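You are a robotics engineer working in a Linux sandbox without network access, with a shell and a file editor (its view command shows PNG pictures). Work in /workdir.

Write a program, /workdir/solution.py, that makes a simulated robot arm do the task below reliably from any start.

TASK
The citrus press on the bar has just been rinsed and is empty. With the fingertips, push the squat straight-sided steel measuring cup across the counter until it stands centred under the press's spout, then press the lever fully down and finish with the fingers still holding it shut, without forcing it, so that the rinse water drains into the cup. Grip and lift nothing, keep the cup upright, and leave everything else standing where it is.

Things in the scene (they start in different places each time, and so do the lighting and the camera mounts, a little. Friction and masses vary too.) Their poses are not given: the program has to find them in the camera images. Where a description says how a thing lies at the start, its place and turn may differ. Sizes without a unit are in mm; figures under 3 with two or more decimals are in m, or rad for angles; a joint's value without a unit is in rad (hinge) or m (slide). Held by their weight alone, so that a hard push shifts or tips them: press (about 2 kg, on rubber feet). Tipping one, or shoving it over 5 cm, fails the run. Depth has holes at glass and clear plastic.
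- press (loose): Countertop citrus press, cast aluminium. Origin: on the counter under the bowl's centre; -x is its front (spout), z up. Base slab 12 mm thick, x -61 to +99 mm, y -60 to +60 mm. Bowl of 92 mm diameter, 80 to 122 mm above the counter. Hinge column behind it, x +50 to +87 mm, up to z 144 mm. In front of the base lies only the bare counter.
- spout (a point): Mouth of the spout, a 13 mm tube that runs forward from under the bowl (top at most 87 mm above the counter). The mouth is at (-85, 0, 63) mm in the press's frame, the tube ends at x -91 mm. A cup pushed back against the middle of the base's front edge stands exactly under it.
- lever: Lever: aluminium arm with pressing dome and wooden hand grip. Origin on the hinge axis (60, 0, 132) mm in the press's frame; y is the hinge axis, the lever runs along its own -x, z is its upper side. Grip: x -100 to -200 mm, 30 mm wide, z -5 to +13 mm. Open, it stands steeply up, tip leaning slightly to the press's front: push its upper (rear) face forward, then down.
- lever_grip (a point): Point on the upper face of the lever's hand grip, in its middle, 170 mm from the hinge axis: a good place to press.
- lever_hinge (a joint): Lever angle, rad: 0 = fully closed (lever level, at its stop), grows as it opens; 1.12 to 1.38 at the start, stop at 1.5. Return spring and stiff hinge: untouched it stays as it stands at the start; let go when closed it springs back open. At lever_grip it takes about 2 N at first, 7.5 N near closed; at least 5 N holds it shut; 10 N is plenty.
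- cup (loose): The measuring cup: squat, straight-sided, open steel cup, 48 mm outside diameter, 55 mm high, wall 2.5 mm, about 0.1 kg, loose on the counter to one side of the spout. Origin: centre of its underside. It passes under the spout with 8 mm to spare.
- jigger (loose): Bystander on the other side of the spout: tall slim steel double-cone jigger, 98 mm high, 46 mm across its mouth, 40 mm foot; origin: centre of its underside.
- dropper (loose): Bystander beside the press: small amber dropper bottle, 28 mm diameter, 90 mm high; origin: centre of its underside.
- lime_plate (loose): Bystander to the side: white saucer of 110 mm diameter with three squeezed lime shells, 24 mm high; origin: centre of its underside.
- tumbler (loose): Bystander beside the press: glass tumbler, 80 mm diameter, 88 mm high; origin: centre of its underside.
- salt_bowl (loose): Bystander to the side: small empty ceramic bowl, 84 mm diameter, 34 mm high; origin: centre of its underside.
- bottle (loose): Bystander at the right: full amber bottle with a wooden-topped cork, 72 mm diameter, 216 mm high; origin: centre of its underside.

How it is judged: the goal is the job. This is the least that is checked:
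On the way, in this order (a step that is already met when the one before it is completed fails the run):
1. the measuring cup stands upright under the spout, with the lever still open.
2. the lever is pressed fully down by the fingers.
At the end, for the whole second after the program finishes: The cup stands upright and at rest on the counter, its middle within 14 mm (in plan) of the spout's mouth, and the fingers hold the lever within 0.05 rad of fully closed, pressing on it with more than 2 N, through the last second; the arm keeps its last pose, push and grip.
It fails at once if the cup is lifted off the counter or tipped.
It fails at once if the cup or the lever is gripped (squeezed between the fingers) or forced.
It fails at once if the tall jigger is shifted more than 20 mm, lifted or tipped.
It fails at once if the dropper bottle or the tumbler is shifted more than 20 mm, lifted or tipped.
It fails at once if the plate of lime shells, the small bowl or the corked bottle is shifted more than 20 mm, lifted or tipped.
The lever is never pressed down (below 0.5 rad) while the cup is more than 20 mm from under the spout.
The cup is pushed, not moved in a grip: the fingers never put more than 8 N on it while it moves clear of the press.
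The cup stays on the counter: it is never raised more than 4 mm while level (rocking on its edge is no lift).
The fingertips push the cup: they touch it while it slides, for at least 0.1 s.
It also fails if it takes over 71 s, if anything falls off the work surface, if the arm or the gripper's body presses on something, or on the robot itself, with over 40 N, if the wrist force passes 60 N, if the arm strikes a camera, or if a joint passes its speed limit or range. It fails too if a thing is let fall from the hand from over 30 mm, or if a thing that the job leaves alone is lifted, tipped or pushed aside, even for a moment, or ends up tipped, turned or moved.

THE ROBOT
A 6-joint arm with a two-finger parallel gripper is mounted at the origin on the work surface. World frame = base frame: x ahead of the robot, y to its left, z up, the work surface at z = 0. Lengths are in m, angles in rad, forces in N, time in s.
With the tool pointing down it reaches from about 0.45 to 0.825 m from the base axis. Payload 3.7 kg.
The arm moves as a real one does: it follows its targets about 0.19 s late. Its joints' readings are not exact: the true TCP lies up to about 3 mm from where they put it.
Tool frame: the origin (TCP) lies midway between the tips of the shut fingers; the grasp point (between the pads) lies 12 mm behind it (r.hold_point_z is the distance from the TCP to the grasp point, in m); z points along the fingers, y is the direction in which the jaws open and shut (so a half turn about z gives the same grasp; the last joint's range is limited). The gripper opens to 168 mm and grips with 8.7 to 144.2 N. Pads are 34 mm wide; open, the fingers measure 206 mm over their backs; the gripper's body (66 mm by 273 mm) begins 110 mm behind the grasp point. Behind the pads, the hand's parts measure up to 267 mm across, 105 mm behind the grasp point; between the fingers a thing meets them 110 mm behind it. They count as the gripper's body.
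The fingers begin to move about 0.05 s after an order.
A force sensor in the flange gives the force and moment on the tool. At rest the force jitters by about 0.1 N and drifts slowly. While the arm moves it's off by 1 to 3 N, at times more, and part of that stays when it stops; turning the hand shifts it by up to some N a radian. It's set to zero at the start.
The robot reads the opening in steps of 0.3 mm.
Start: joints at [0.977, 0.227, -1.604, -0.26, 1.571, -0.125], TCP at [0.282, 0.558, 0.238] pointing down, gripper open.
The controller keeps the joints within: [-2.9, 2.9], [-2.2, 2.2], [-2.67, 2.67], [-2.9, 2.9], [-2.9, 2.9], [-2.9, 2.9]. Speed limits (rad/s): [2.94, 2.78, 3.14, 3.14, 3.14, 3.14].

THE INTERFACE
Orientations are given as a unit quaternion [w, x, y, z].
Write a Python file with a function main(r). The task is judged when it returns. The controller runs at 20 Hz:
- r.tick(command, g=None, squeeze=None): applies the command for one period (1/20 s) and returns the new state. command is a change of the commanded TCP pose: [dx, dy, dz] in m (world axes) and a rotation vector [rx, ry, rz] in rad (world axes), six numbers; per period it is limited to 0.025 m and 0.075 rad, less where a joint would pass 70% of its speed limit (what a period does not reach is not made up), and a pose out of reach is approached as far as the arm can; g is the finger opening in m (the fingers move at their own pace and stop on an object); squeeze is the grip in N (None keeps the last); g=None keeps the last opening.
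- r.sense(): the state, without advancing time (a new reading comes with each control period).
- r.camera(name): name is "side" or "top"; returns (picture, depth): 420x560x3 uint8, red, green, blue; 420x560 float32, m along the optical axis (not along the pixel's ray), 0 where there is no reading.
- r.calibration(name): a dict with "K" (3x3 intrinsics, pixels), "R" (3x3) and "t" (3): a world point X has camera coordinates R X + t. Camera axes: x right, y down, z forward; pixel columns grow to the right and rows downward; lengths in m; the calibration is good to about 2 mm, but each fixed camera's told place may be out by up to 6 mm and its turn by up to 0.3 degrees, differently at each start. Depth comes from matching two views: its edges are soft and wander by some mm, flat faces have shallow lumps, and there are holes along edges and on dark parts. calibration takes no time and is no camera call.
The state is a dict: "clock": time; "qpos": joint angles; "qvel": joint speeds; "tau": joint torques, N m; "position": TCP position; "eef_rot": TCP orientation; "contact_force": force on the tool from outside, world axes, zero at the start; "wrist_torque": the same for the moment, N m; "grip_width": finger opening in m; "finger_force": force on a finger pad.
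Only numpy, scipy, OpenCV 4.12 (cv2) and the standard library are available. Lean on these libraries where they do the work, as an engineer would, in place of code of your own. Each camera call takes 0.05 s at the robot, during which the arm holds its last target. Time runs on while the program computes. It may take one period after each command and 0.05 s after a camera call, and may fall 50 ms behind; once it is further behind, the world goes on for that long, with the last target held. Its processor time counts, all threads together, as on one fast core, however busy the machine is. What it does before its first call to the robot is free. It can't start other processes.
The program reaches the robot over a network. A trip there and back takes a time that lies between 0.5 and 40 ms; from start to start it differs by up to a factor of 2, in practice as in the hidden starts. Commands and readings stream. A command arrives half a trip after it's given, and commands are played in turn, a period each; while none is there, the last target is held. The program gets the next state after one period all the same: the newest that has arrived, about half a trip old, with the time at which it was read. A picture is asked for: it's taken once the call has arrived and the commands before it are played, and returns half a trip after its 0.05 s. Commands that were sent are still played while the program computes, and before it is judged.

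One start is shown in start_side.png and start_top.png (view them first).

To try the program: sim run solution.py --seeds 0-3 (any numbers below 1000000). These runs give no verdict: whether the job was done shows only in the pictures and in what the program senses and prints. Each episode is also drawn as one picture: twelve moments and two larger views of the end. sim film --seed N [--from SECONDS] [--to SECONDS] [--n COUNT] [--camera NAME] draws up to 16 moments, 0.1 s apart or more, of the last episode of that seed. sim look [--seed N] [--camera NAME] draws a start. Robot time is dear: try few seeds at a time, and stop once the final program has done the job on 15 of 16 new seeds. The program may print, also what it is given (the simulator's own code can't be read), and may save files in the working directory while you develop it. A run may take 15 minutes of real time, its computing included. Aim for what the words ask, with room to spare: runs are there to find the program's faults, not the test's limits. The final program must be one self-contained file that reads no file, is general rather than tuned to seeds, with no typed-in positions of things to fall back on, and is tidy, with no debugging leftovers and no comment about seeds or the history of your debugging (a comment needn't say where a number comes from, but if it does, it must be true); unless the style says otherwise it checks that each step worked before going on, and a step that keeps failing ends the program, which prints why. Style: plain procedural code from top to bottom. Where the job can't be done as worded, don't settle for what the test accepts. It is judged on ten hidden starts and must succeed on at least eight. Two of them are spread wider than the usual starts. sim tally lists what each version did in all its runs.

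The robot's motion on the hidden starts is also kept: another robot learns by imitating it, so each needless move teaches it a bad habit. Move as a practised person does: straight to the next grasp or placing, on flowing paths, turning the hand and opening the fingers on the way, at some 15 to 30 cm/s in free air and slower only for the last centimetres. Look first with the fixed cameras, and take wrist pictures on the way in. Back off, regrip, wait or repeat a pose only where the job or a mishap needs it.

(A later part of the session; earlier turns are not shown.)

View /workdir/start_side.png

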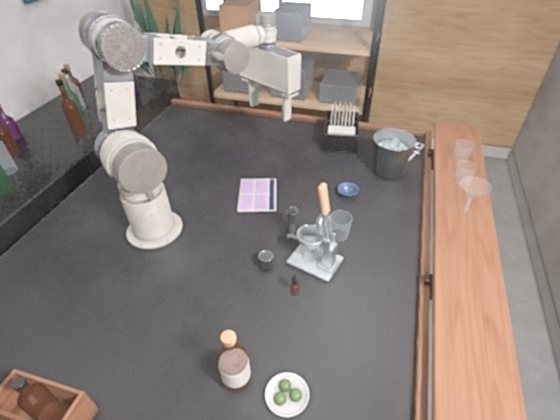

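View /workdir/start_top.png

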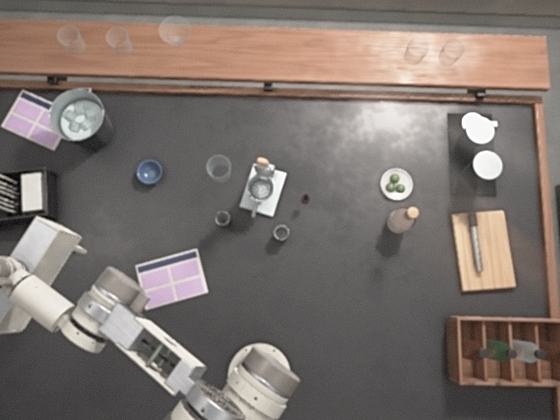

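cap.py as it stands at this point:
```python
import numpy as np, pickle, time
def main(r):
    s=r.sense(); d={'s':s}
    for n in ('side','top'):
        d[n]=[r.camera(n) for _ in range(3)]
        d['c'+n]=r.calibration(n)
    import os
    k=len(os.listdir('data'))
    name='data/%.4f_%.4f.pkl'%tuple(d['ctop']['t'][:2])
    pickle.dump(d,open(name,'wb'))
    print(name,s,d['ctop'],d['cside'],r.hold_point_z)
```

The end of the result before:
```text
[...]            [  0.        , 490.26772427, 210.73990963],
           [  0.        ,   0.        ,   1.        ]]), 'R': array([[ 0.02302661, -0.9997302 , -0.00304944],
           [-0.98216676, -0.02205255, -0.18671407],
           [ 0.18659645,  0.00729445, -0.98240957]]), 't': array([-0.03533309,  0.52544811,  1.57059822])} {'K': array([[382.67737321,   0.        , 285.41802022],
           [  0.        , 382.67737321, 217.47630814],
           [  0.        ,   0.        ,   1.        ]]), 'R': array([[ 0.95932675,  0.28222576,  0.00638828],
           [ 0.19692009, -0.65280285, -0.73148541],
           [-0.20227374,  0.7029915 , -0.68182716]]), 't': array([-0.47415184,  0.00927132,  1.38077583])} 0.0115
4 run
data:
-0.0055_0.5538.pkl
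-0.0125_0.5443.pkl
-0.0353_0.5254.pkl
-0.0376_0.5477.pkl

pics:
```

```bash
cd /workdir; mv data/-0.0376_0.5477.pkl s0.pkl; mv data/-0.0125_0.5443.pkl s1.pkl; mv data/-0.0055_0.5538.pkl s2.pkl; mv data/-0.0353_0.5254.pkl s3.pkl; mv s?.pkl data/
cat > view.py <<'E'
import numpy as np, pickle, cv2, sys
def cloud(dep,c):
    v,u=np.mgrid[:420,:560]; K=c['K']
    P=np.stack([(u-K[0,2])/K[0,0]*dep,(v-K[1,2])/K[1,1]*dep,dep],-1)
    return (P-c['t'])@c['R']
rows=[]
for s in sys.argv[1:]:
    d=pickle.load(open(f'data/s{s}.pkl','rb')); row=[]
    for n in('top','side'):
        c=d['c'+n]; p=c['K']@(c['R']@np.array([0.58,0,0.05])+c['t']); u,v=(p[:2]/p[2]).astype(int)
        im,dep=d[n][0]; W=cloud(dep,c)
        h=cv2.applyColorMap(np.clip((W[...,2]+.02)/.2*255,0,255).astype(np.uint8),cv2.COLORMAP_TURBO); h[dep==0]=0
        for a in (im[...,::-1],h):
            row.append(cv2.resize(a[v-80:v+60,u-70:u+70],None,fx=3.5,fy=3.5,interpolation=cv2.INTER_NEAREST))
    rows.append(np.hstack(row))
cv2.imwrite('v.png',np.vstack(rows))
E
python3 view.py 0 1 2 3; find /workdir /tmp -name "*.png" -newer cap.py | head
```

View /workdir/v.png

```text
/workdir/v.png
find: ‘/tmp/bash_tool_9b21d4ec-778c-4fd5-8b2b-97da21c64f91’: Permission denied
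find: ‘/tmp/line_io_timeout_responses/own’: Permission denied
find: ‘/tmp/rq’: Permission denied
```

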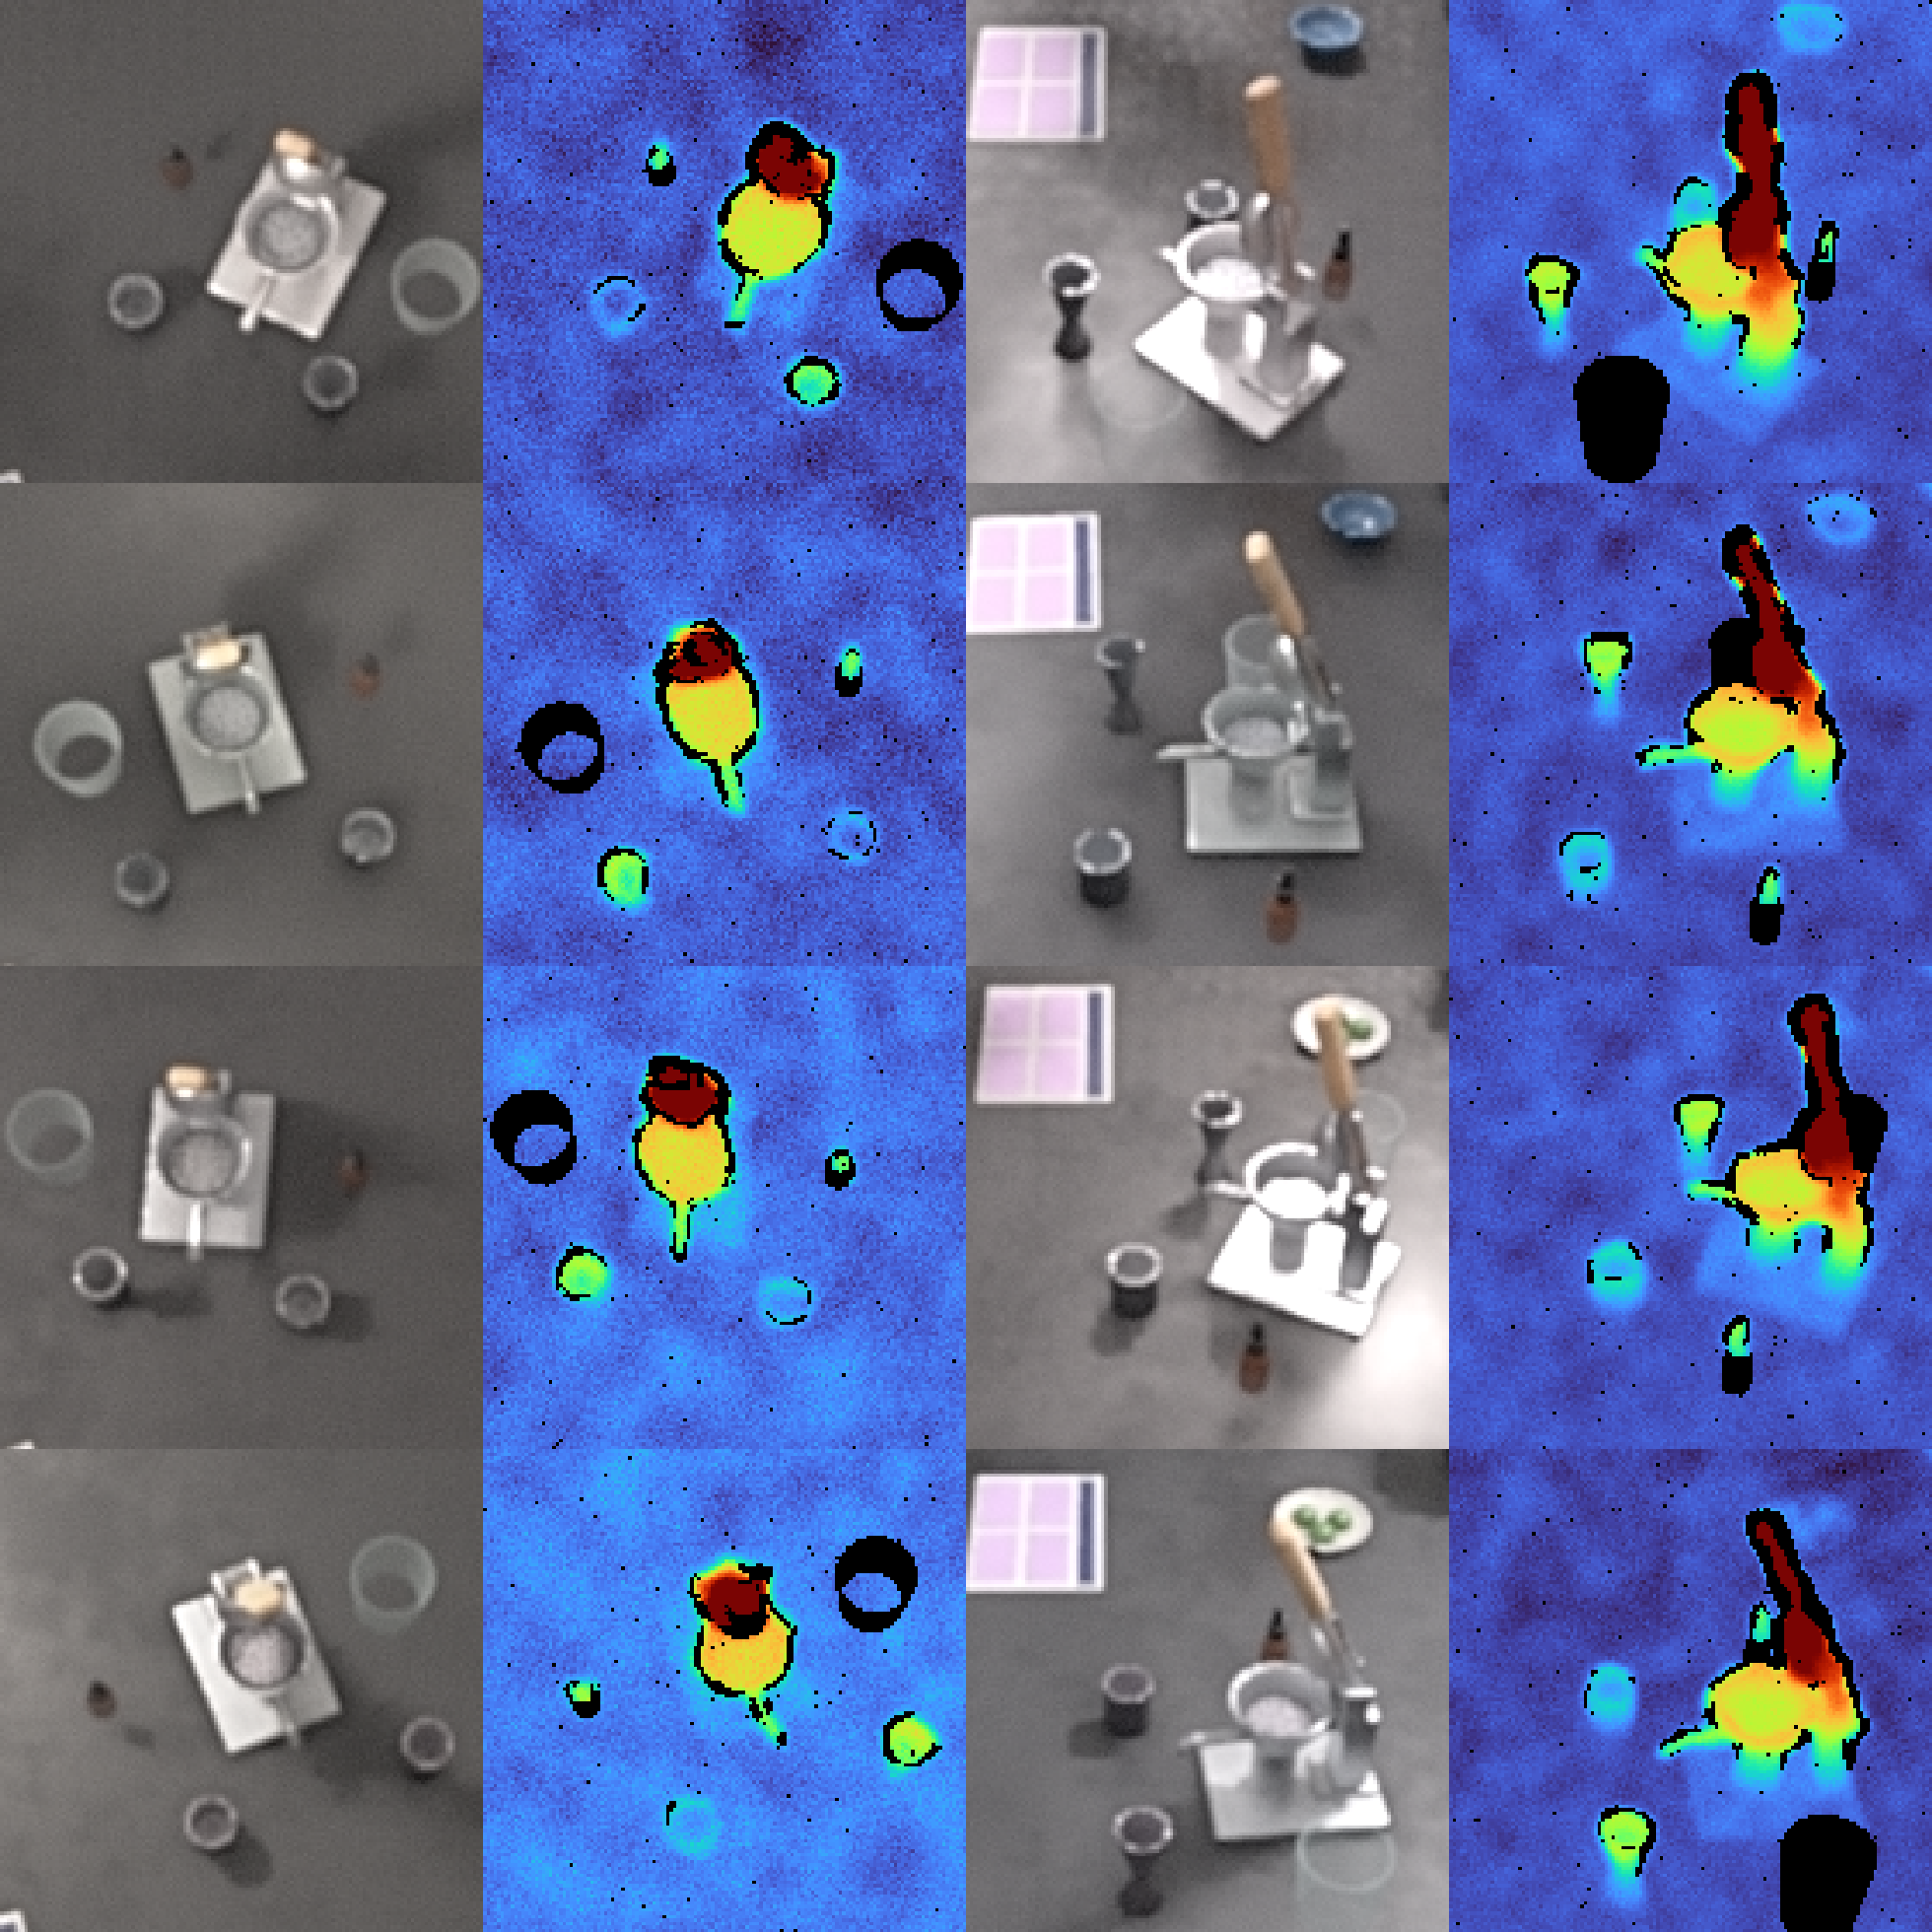

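```bash
cd /workdir; sed -i 's/print(name.*/print(name)/' cap.py; sim run cap.py --seeds 4-19 > log.txt; python3 - <<'E'
import re,os
t=open('log.txt').read()
for s,n in re.findall(r'seed (\d+):.*?(data/\S+pkl)',t,re.S): os.rename(n,f'data/s{s}.pkl')
E
tail -5 log.txt; ls data pics
cat > hand.py <<'E'
import numpy as np, pickle
from scipy.spatial.transform import Rotation as Ro
def rot(s): return Ro.from_quat(s['eef_rot'],scalar_first=True)
def main(r):
    s=r.sense(); p=s['position'].copy(); R=rot(s); out=[]
    def go(q,yaw,tilt,n,g):
        nonlocal p,R
        T=Ro.from_euler('x',tilt)*Ro.from_euler('z',yaw)*Ro.from_euler('x',np.pi)
        dv=(T*R.inv()).as_rotvec(); dp=np.array(q)-p
        u=np.linspace(0,1,n+1); u=np.diff(3*u**2-2*u**3)
        for k in u: r.tick(np.r_[dp*k,dv*k],g=g)
        p=np.array(q); R=T
        for _ in range(10): s=r.tick(np.zeros(6))
        print(s['position'],s['qpos'],s['contact_force'],s['grip_width'])
        out.append((s,r.camera('side'),r.camera('top'),r.calibration('side'),r.calibration('top')))
    go([.5,.2,.45],0.3,0,35,0)
    go([.5,-.5,.5],0,0.6,55,0)
    go([.5,-.5,.5],-np.pi/2,0.6,35,0)
    pickle.dump(out,open('hand.pkl','wb'))
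E
sim run hand.py --seeds 0; ls pics
```

```text
seed 19: ran (1.78 s)
  peaks (forces smoothed over 0.04 s; joint_speed as a share of its limit): {'wrist_N': 0.03, 'joint_speed': 0.0}
  printed:
    data/-0.0356_0.5569.pkl
16 run
data:
s0.pkl
s1.pkl
s10.pkl
s11.pkl
s12.pkl
s13.pkl
s14.pkl
s15.pkl
s16.pkl
s17.pkl
s18.pkl
s19.pkl
s2.pkl
s3.pkl
s4.pkl
s5.pkl
s6.pkl
s7.pkl
s8.pkl
s9.pkl

pics:
seed 0: ran (9.61 s)
  peaks (forces smoothed over 0.04 s; joint_speed as a share of its limit): {'wrist_N': 3.48, 'joint_speed': 0.67}
  printed:
    [0.49952938 0.20120023 0.45062209] [ 0.23754758 -0.00256071 -1.19784802  0.37390618  1.57079943 -0.06426904] [ 5.52171372 -2.93815758 -0.850301  ] 0.000346
    [ 0.45193369 -0.39749186  0.40526572] [-1.01807378e+00  8.03552241e-01 -1.00533833e-05  1.15574333e+00
      1.88868685e+00 -1.07460839e+00] [ 7.40363813 -6.36333931  2.03651499] 0.000346
    [ 0.43443797 -0.37434527  0.3766729 ] [-9.51876706e-01  8.31102614e-01  2.95759313e-04  1.20086360e+00
      1.75913046e+00  5.24550522e-01] [  1.38595795 -16.05605047  -4.25275686] 0.000346
seed 0 drawn, picture: /workdir/pics/film_21_0.png
1 run
film_21_0.png
```

View /workdir/pics/film_21_0.png

```bash
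cd /workdir; python3 - <<'E'
import pickle,numpy as np,cv2
o=pickle.load(open('hand.pkl','rb')); rows=[]
for i in (0,1):
  row=[]
  for s,a,b,ca,cb in o:
    im=(a,b)[i][0]; c=(ca,cb)[i]
    p=c['K']@(c['R']@s['position']+c['t']); u,v=p[:2]/p[2]
    M=np.array([[4,0,320-4*u],[0,4,440-4*v]])
    x=cv2.warpAffine(im[...,::-1],M,(640,640),flags=cv2.INTER_CUBIC); cv2.circle(x,(320,440),3,(0,0,255),-1); row.append(x)
  rows.append(np.hstack(row))
cv2.imwrite('v.png',np.vstack(rows))
rows=[]
for s in range(20):
    d=pickle.load(open(f'data/s{s}.pkl','rb')); c=d['ctop']; p=c['K']@(c['R']@np.array([0.6,0,0.05])+c['t']); u,v=(p[:2]/p[2]).astype(int)
    rows.append(cv2.resize(d['top'][0][0][v-65:v+65,u-95:u+95,::-1],None,fx=2.5,fy=2.5,interpolation=cv2.INTER_CUBIC))
cv2.imwrite('v2.png',np.vstack([np.hstack(rows[i:i+4]) for i in range(0,20,4)]))
E
```

View /workdir/v.png

View /workdir/v2.png

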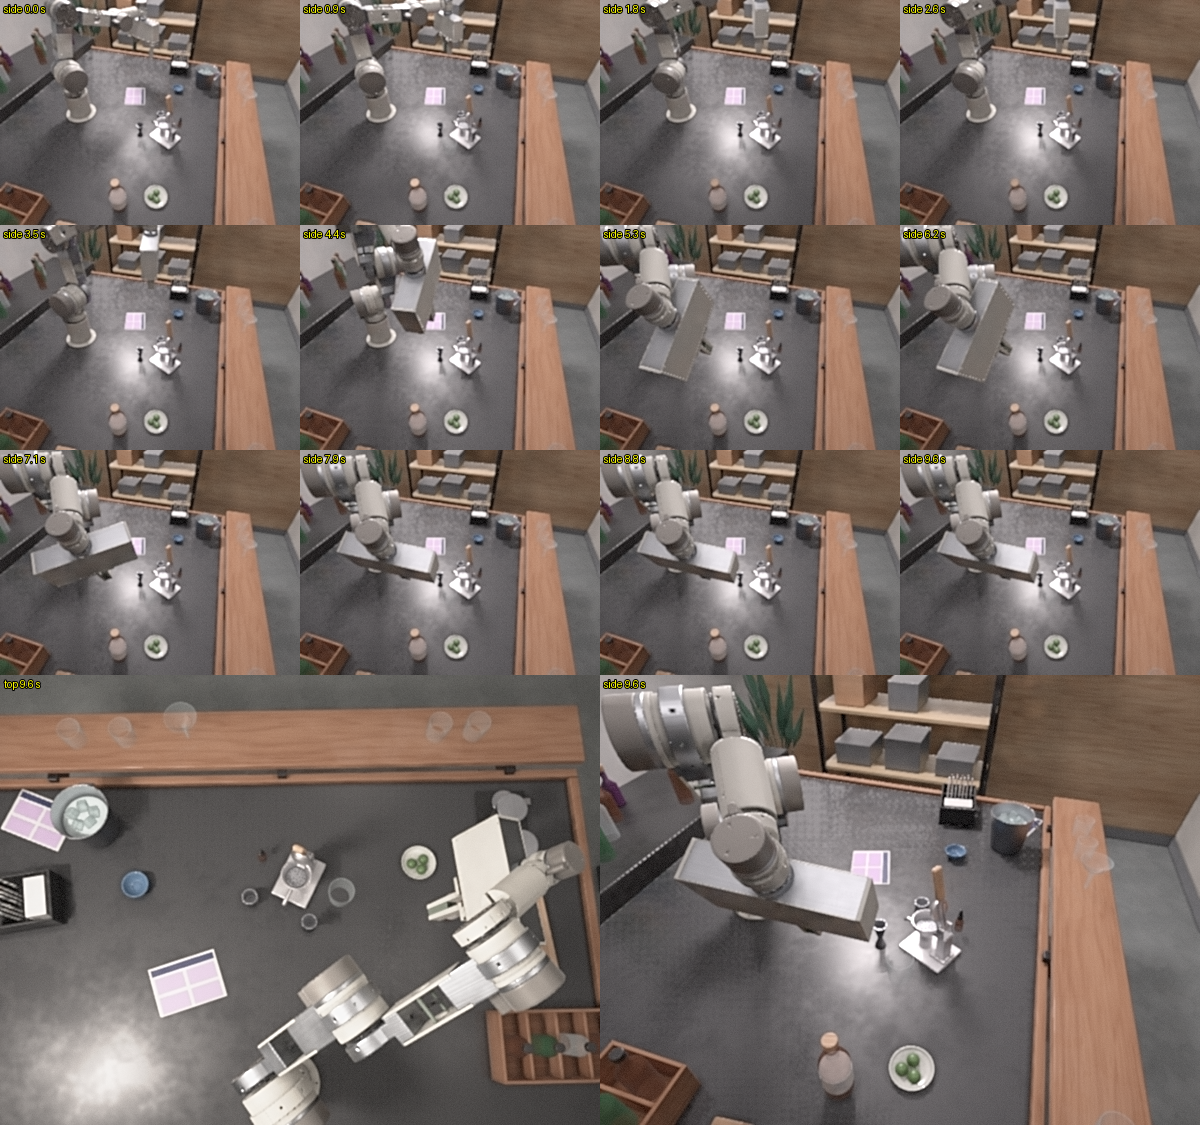

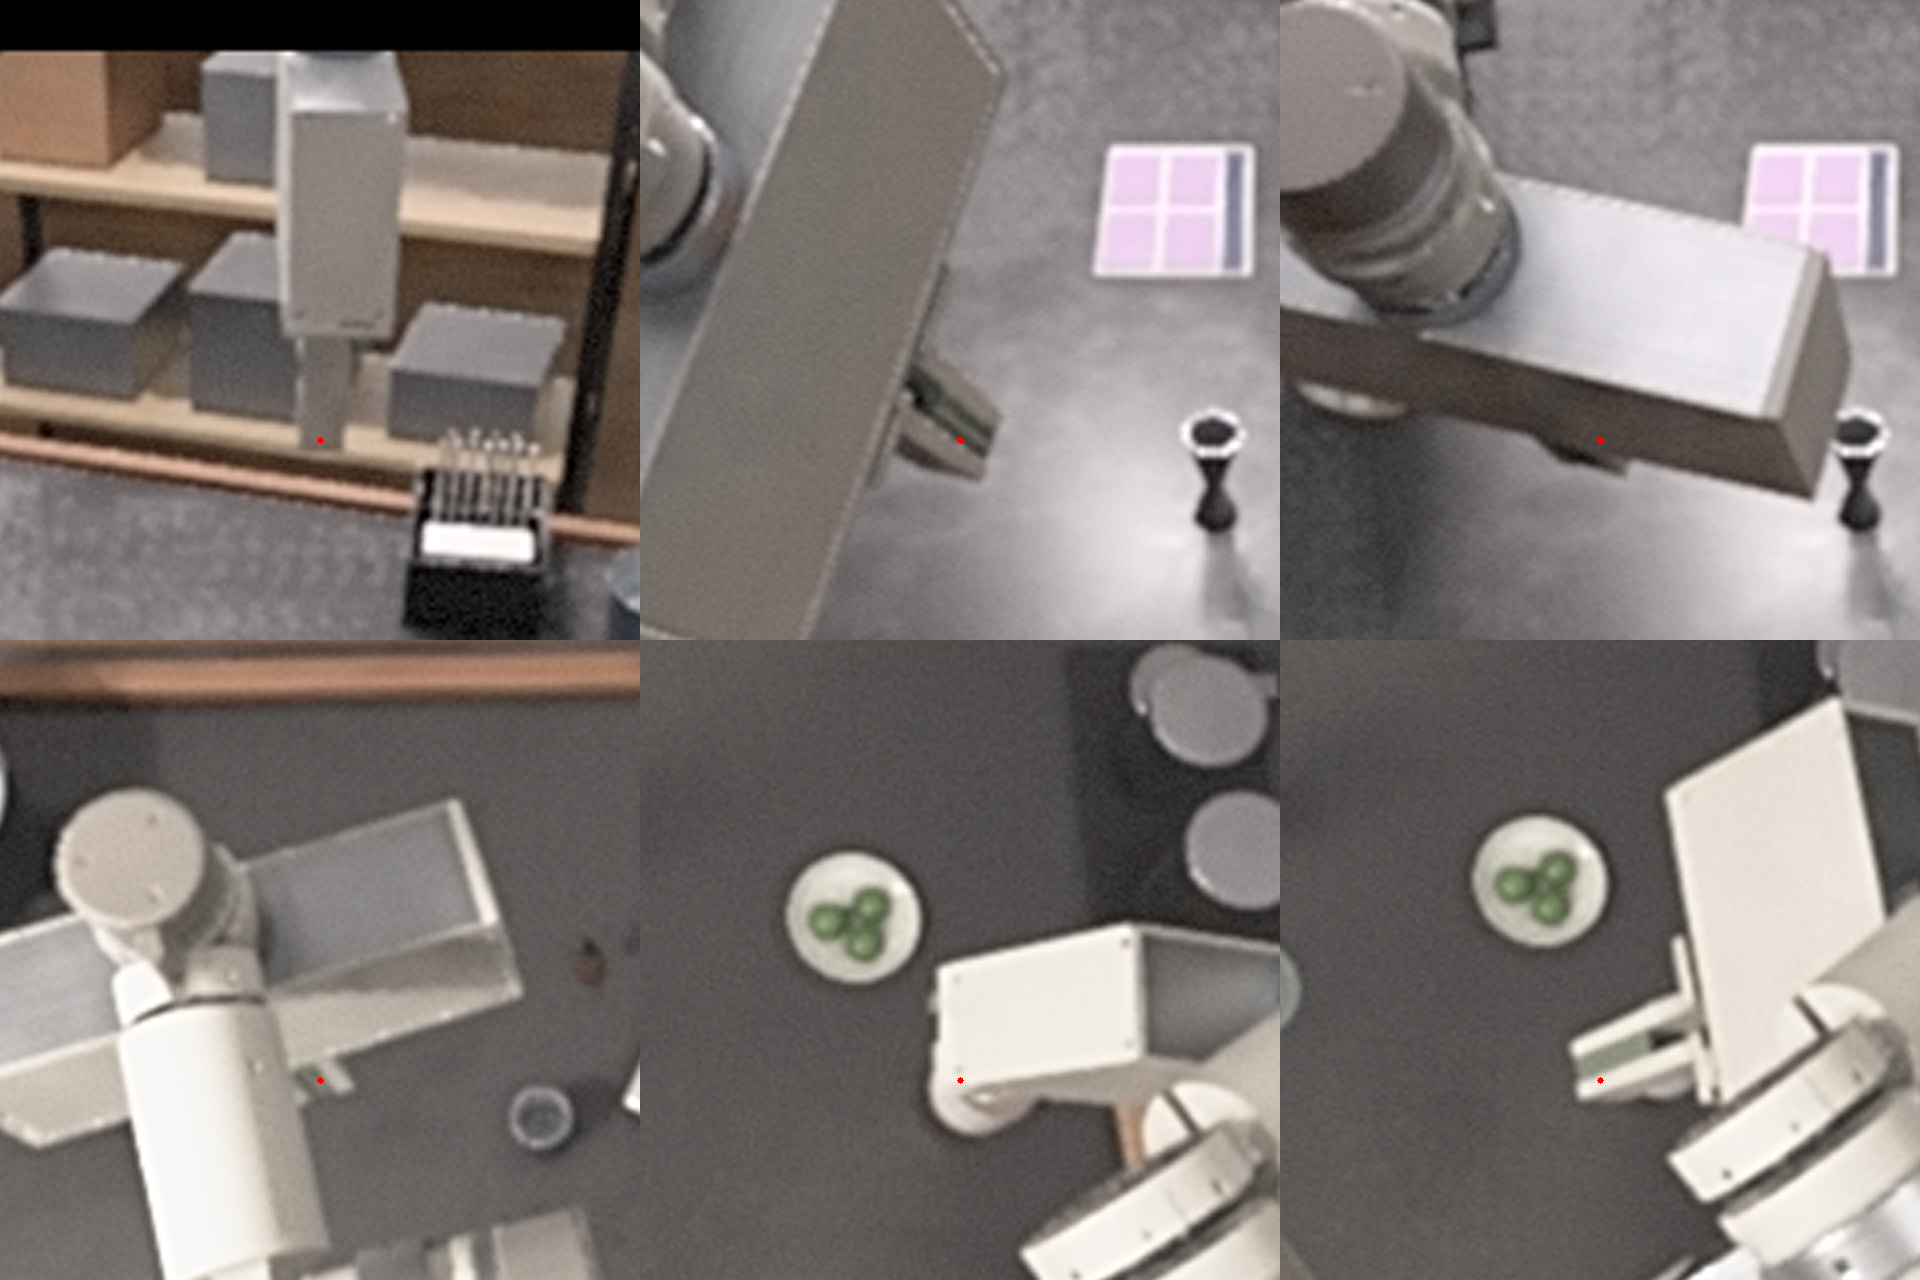

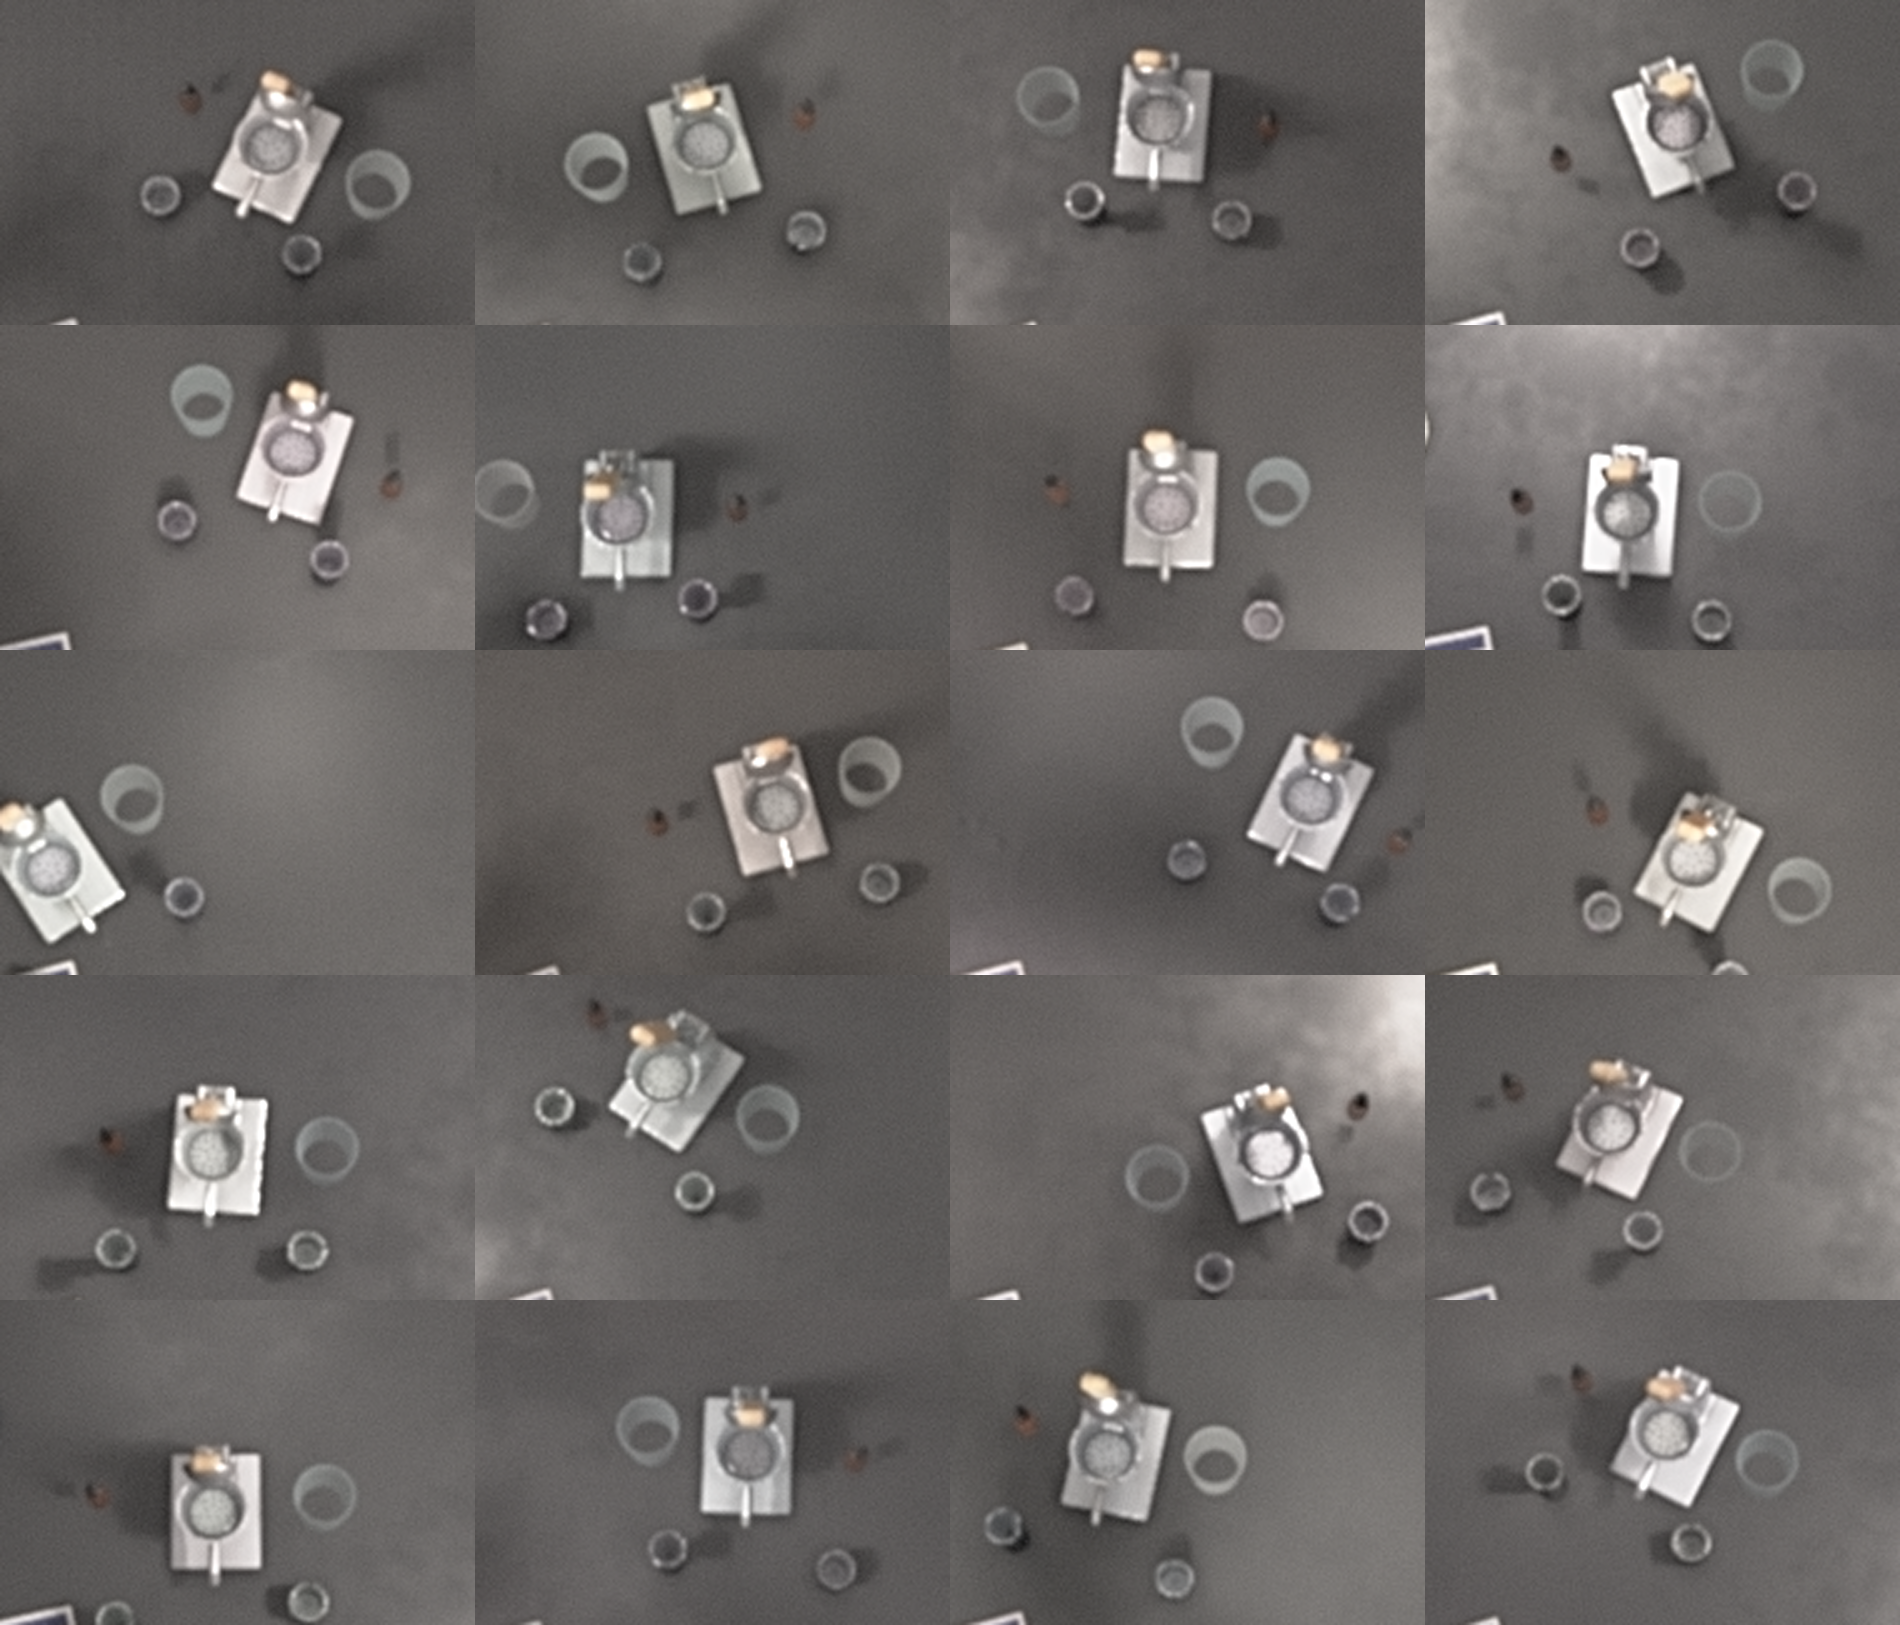

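```bash
cd /workdir; cat > p0.py <<'E'
import numpy as np,pickle,cv2
from view_util import *
for s in range(20):
    d=pickle.load(open(f'data/s{s}.pkl','rb')); o=[]
    for n in('top','side'):
        c=d['c'+n]; dep=d[n][0][1]; W=cloud(dep,c)[dep>0]
        W=W[(W[:,0]>0.0)&(W[:,0]<.85)&(abs(W[:,1])<.65)&(abs(W[:,2])<.03)]
        A=np.c_[W[:,0]-.55,W[:,1],np.ones(len(W))]; k=np.ones(len(W),bool)
        for t in(.015,.008,.006,.006):
            p=np.linalg.lstsq(A[k],W[k,2],rcond=None)[0]; k=abs(A@p-W[:,2])<t
        o+=[*np.degrees(p[:2]),p[2]*1e3,np.std((A@p-W[:,2])[k])*1e3]
    print(s,np.round(o,2), np.round(-d['ctop']['R'].T@d['ctop']['t'],2),np.round(-d['cside']['R'].T@d['cside']['t'],2))
d=pickle.load(open('data/s0.pkl','rb'))
a,b=d['top'][0][1],d['top'][1][1]; print(np.std((a-b)[(a>0)&(b>0)]),np.median(abs(a-b)), np.std(d['top'][0][0].astype(float)-d['top'][1][0]))
rows=[]
for s in range(20):
    d=pickle.load(open(f'data/s{s}.pkl','rb')); 
    rows.append(d['top'][0][0][60:420,90:480,::-1])
cv2.imwrite('v2.png',np.vstack([np.hstack(rows[i:i+5]) for i in range(0,20,5)]))
rows=[]
for s in range(3):
    d=pickle.load(open(f'data/s{s}.pkl','rb')); row=[]
    for n in('top','side'):
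        c=d['c'+n]; dep=d[n][0][1]; W=cloud(dep,c)
        h=cv2.applyColorMap(np.clip((W[...,2]+.02)/.04*255,0,255).astype(np.uint8),cv2.COLORMAP_TURBO); h[dep==0]=0; row.append(h)
    row.append(d['side'][0][0][...,::-1])
    rows.append(np.hstack(row))
cv2.imwrite('v.png',np.vstack(rows))
E
head -5 view.py > view_util.py; python3 p0.py
```

View /workdir/v.png

View /workdir/v2.png

```text
0 [-0.02  0.06 -1.2   3.13 -0.28  0.16 -0.91  2.59] [ 0.22 -0.05  1.61] [ 0.75 -0.85  0.95]
1 [-0.04  0.29  1.3   3.14 -0.17 -0.03 -3.3   2.61] [ 0.2  -0.04  1.63] [ 0.75 -0.84  0.96]
2 [ 0.14  0.07  6.99  3.15  0.28  0.09 -1.79  2.56] [ 0.21 -0.02  1.64] [ 0.75 -0.84  0.99]
3 [-0.02 -0.15 12.61  3.15  0.02 -0.28 -4.3   2.54] [ 0.22 -0.04  1.64] [ 0.73 -0.83  0.95]
4 [-0.09 -0.03  2.03  3.14 -0.14  0.15  1.14  2.55] [ 0.2  -0.05  1.64] [ 0.77 -0.87  0.98]
5 [-0.1   0.01  3.22  3.13  0.08  0.18  4.21  2.6 ] [ 0.21 -0.02  1.63] [ 0.74 -0.84  0.97]
6 [ 0.15 -0.27 -0.81  3.15  0.24 -0.04  1.08  2.57] [ 0.24 -0.05  1.63] [ 0.75 -0.85  0.96]
7 [ 0.21 -0.01 -5.53  3.13 -0.01  0.05  1.88  2.57] [ 0.2  -0.04  1.62] [ 0.73 -0.86  0.97]
8 [ 0.   -0.03  6.39  3.14 -0.15 -0.16 -3.81  2.61] [ 0.23 -0.03  1.63] [ 0.77 -0.85  0.99]
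9 [ 0.07 -0.02  9.35  3.14 -0.18  0.27  0.78  2.56] [ 0.21 -0.04  1.64] [ 0.77 -0.84  0.97]
10 [-0.06  0.3   0.31  3.16 -0.17  0.24  3.61  2.65] [ 0.24 -0.05  1.65] [ 0.77 -0.84  0.99]
11 [-0.07 -0.05 -2.66  3.16 -0.01  0.12  4.09  2.63] [ 0.21 -0.04  1.65] [ 0.76 -0.86  0.99]
12 [ 0.24  0.17  0.43  3.14  0.03 -0.08  4.45  2.61] [ 0.22 -0.03  1.63] [ 0.74 -0.84  0.98]
13 [ 0.23 -0.04 -3.06  3.16 -0.32  0.06 -0.03  2.61] [ 0.23 -0.04  1.64] [ 0.74 -0.85  0.98]
14 [ 0.01 -0.02  4.33  3.14  0.09 -0.05 -3.4   2.6 ] [ 0.23 -0.04  1.63] [ 0.74 -0.86  0.97]
15 [-0.13  0.16  3.33  3.15 -0.09 -0.01  1.33  2.64] [ 0.21 -0.03  1.64] [ 0.75 -0.84  0.98]
16 [ 0.03 -0.16  4.29  3.15  0.21 -0.05  2.89  2.55] [ 0.21 -0.06  1.64] [ 0.77 -0.87  0.96]
17 [-0.11  0.09 -0.11  3.14  0.03 -0.13 -3.24  2.58] [ 0.24 -0.02  1.62] [ 0.75 -0.86  0.95]
18 [0.08 0.18 4.62 3.14 0.   0.3  5.96 2.6 ] [ 0.22 -0.05  1.64] [ 0.74 -0.84  0.98]
19 [ 0.02  0.09 -7.26  3.14  0.14  0.02 -1.48  2.58] [ 0.23 -0.04  1.63] [ 0.75 -0.85  0.98]
0.008333784 0.0040374994 3.2922098477245862
```

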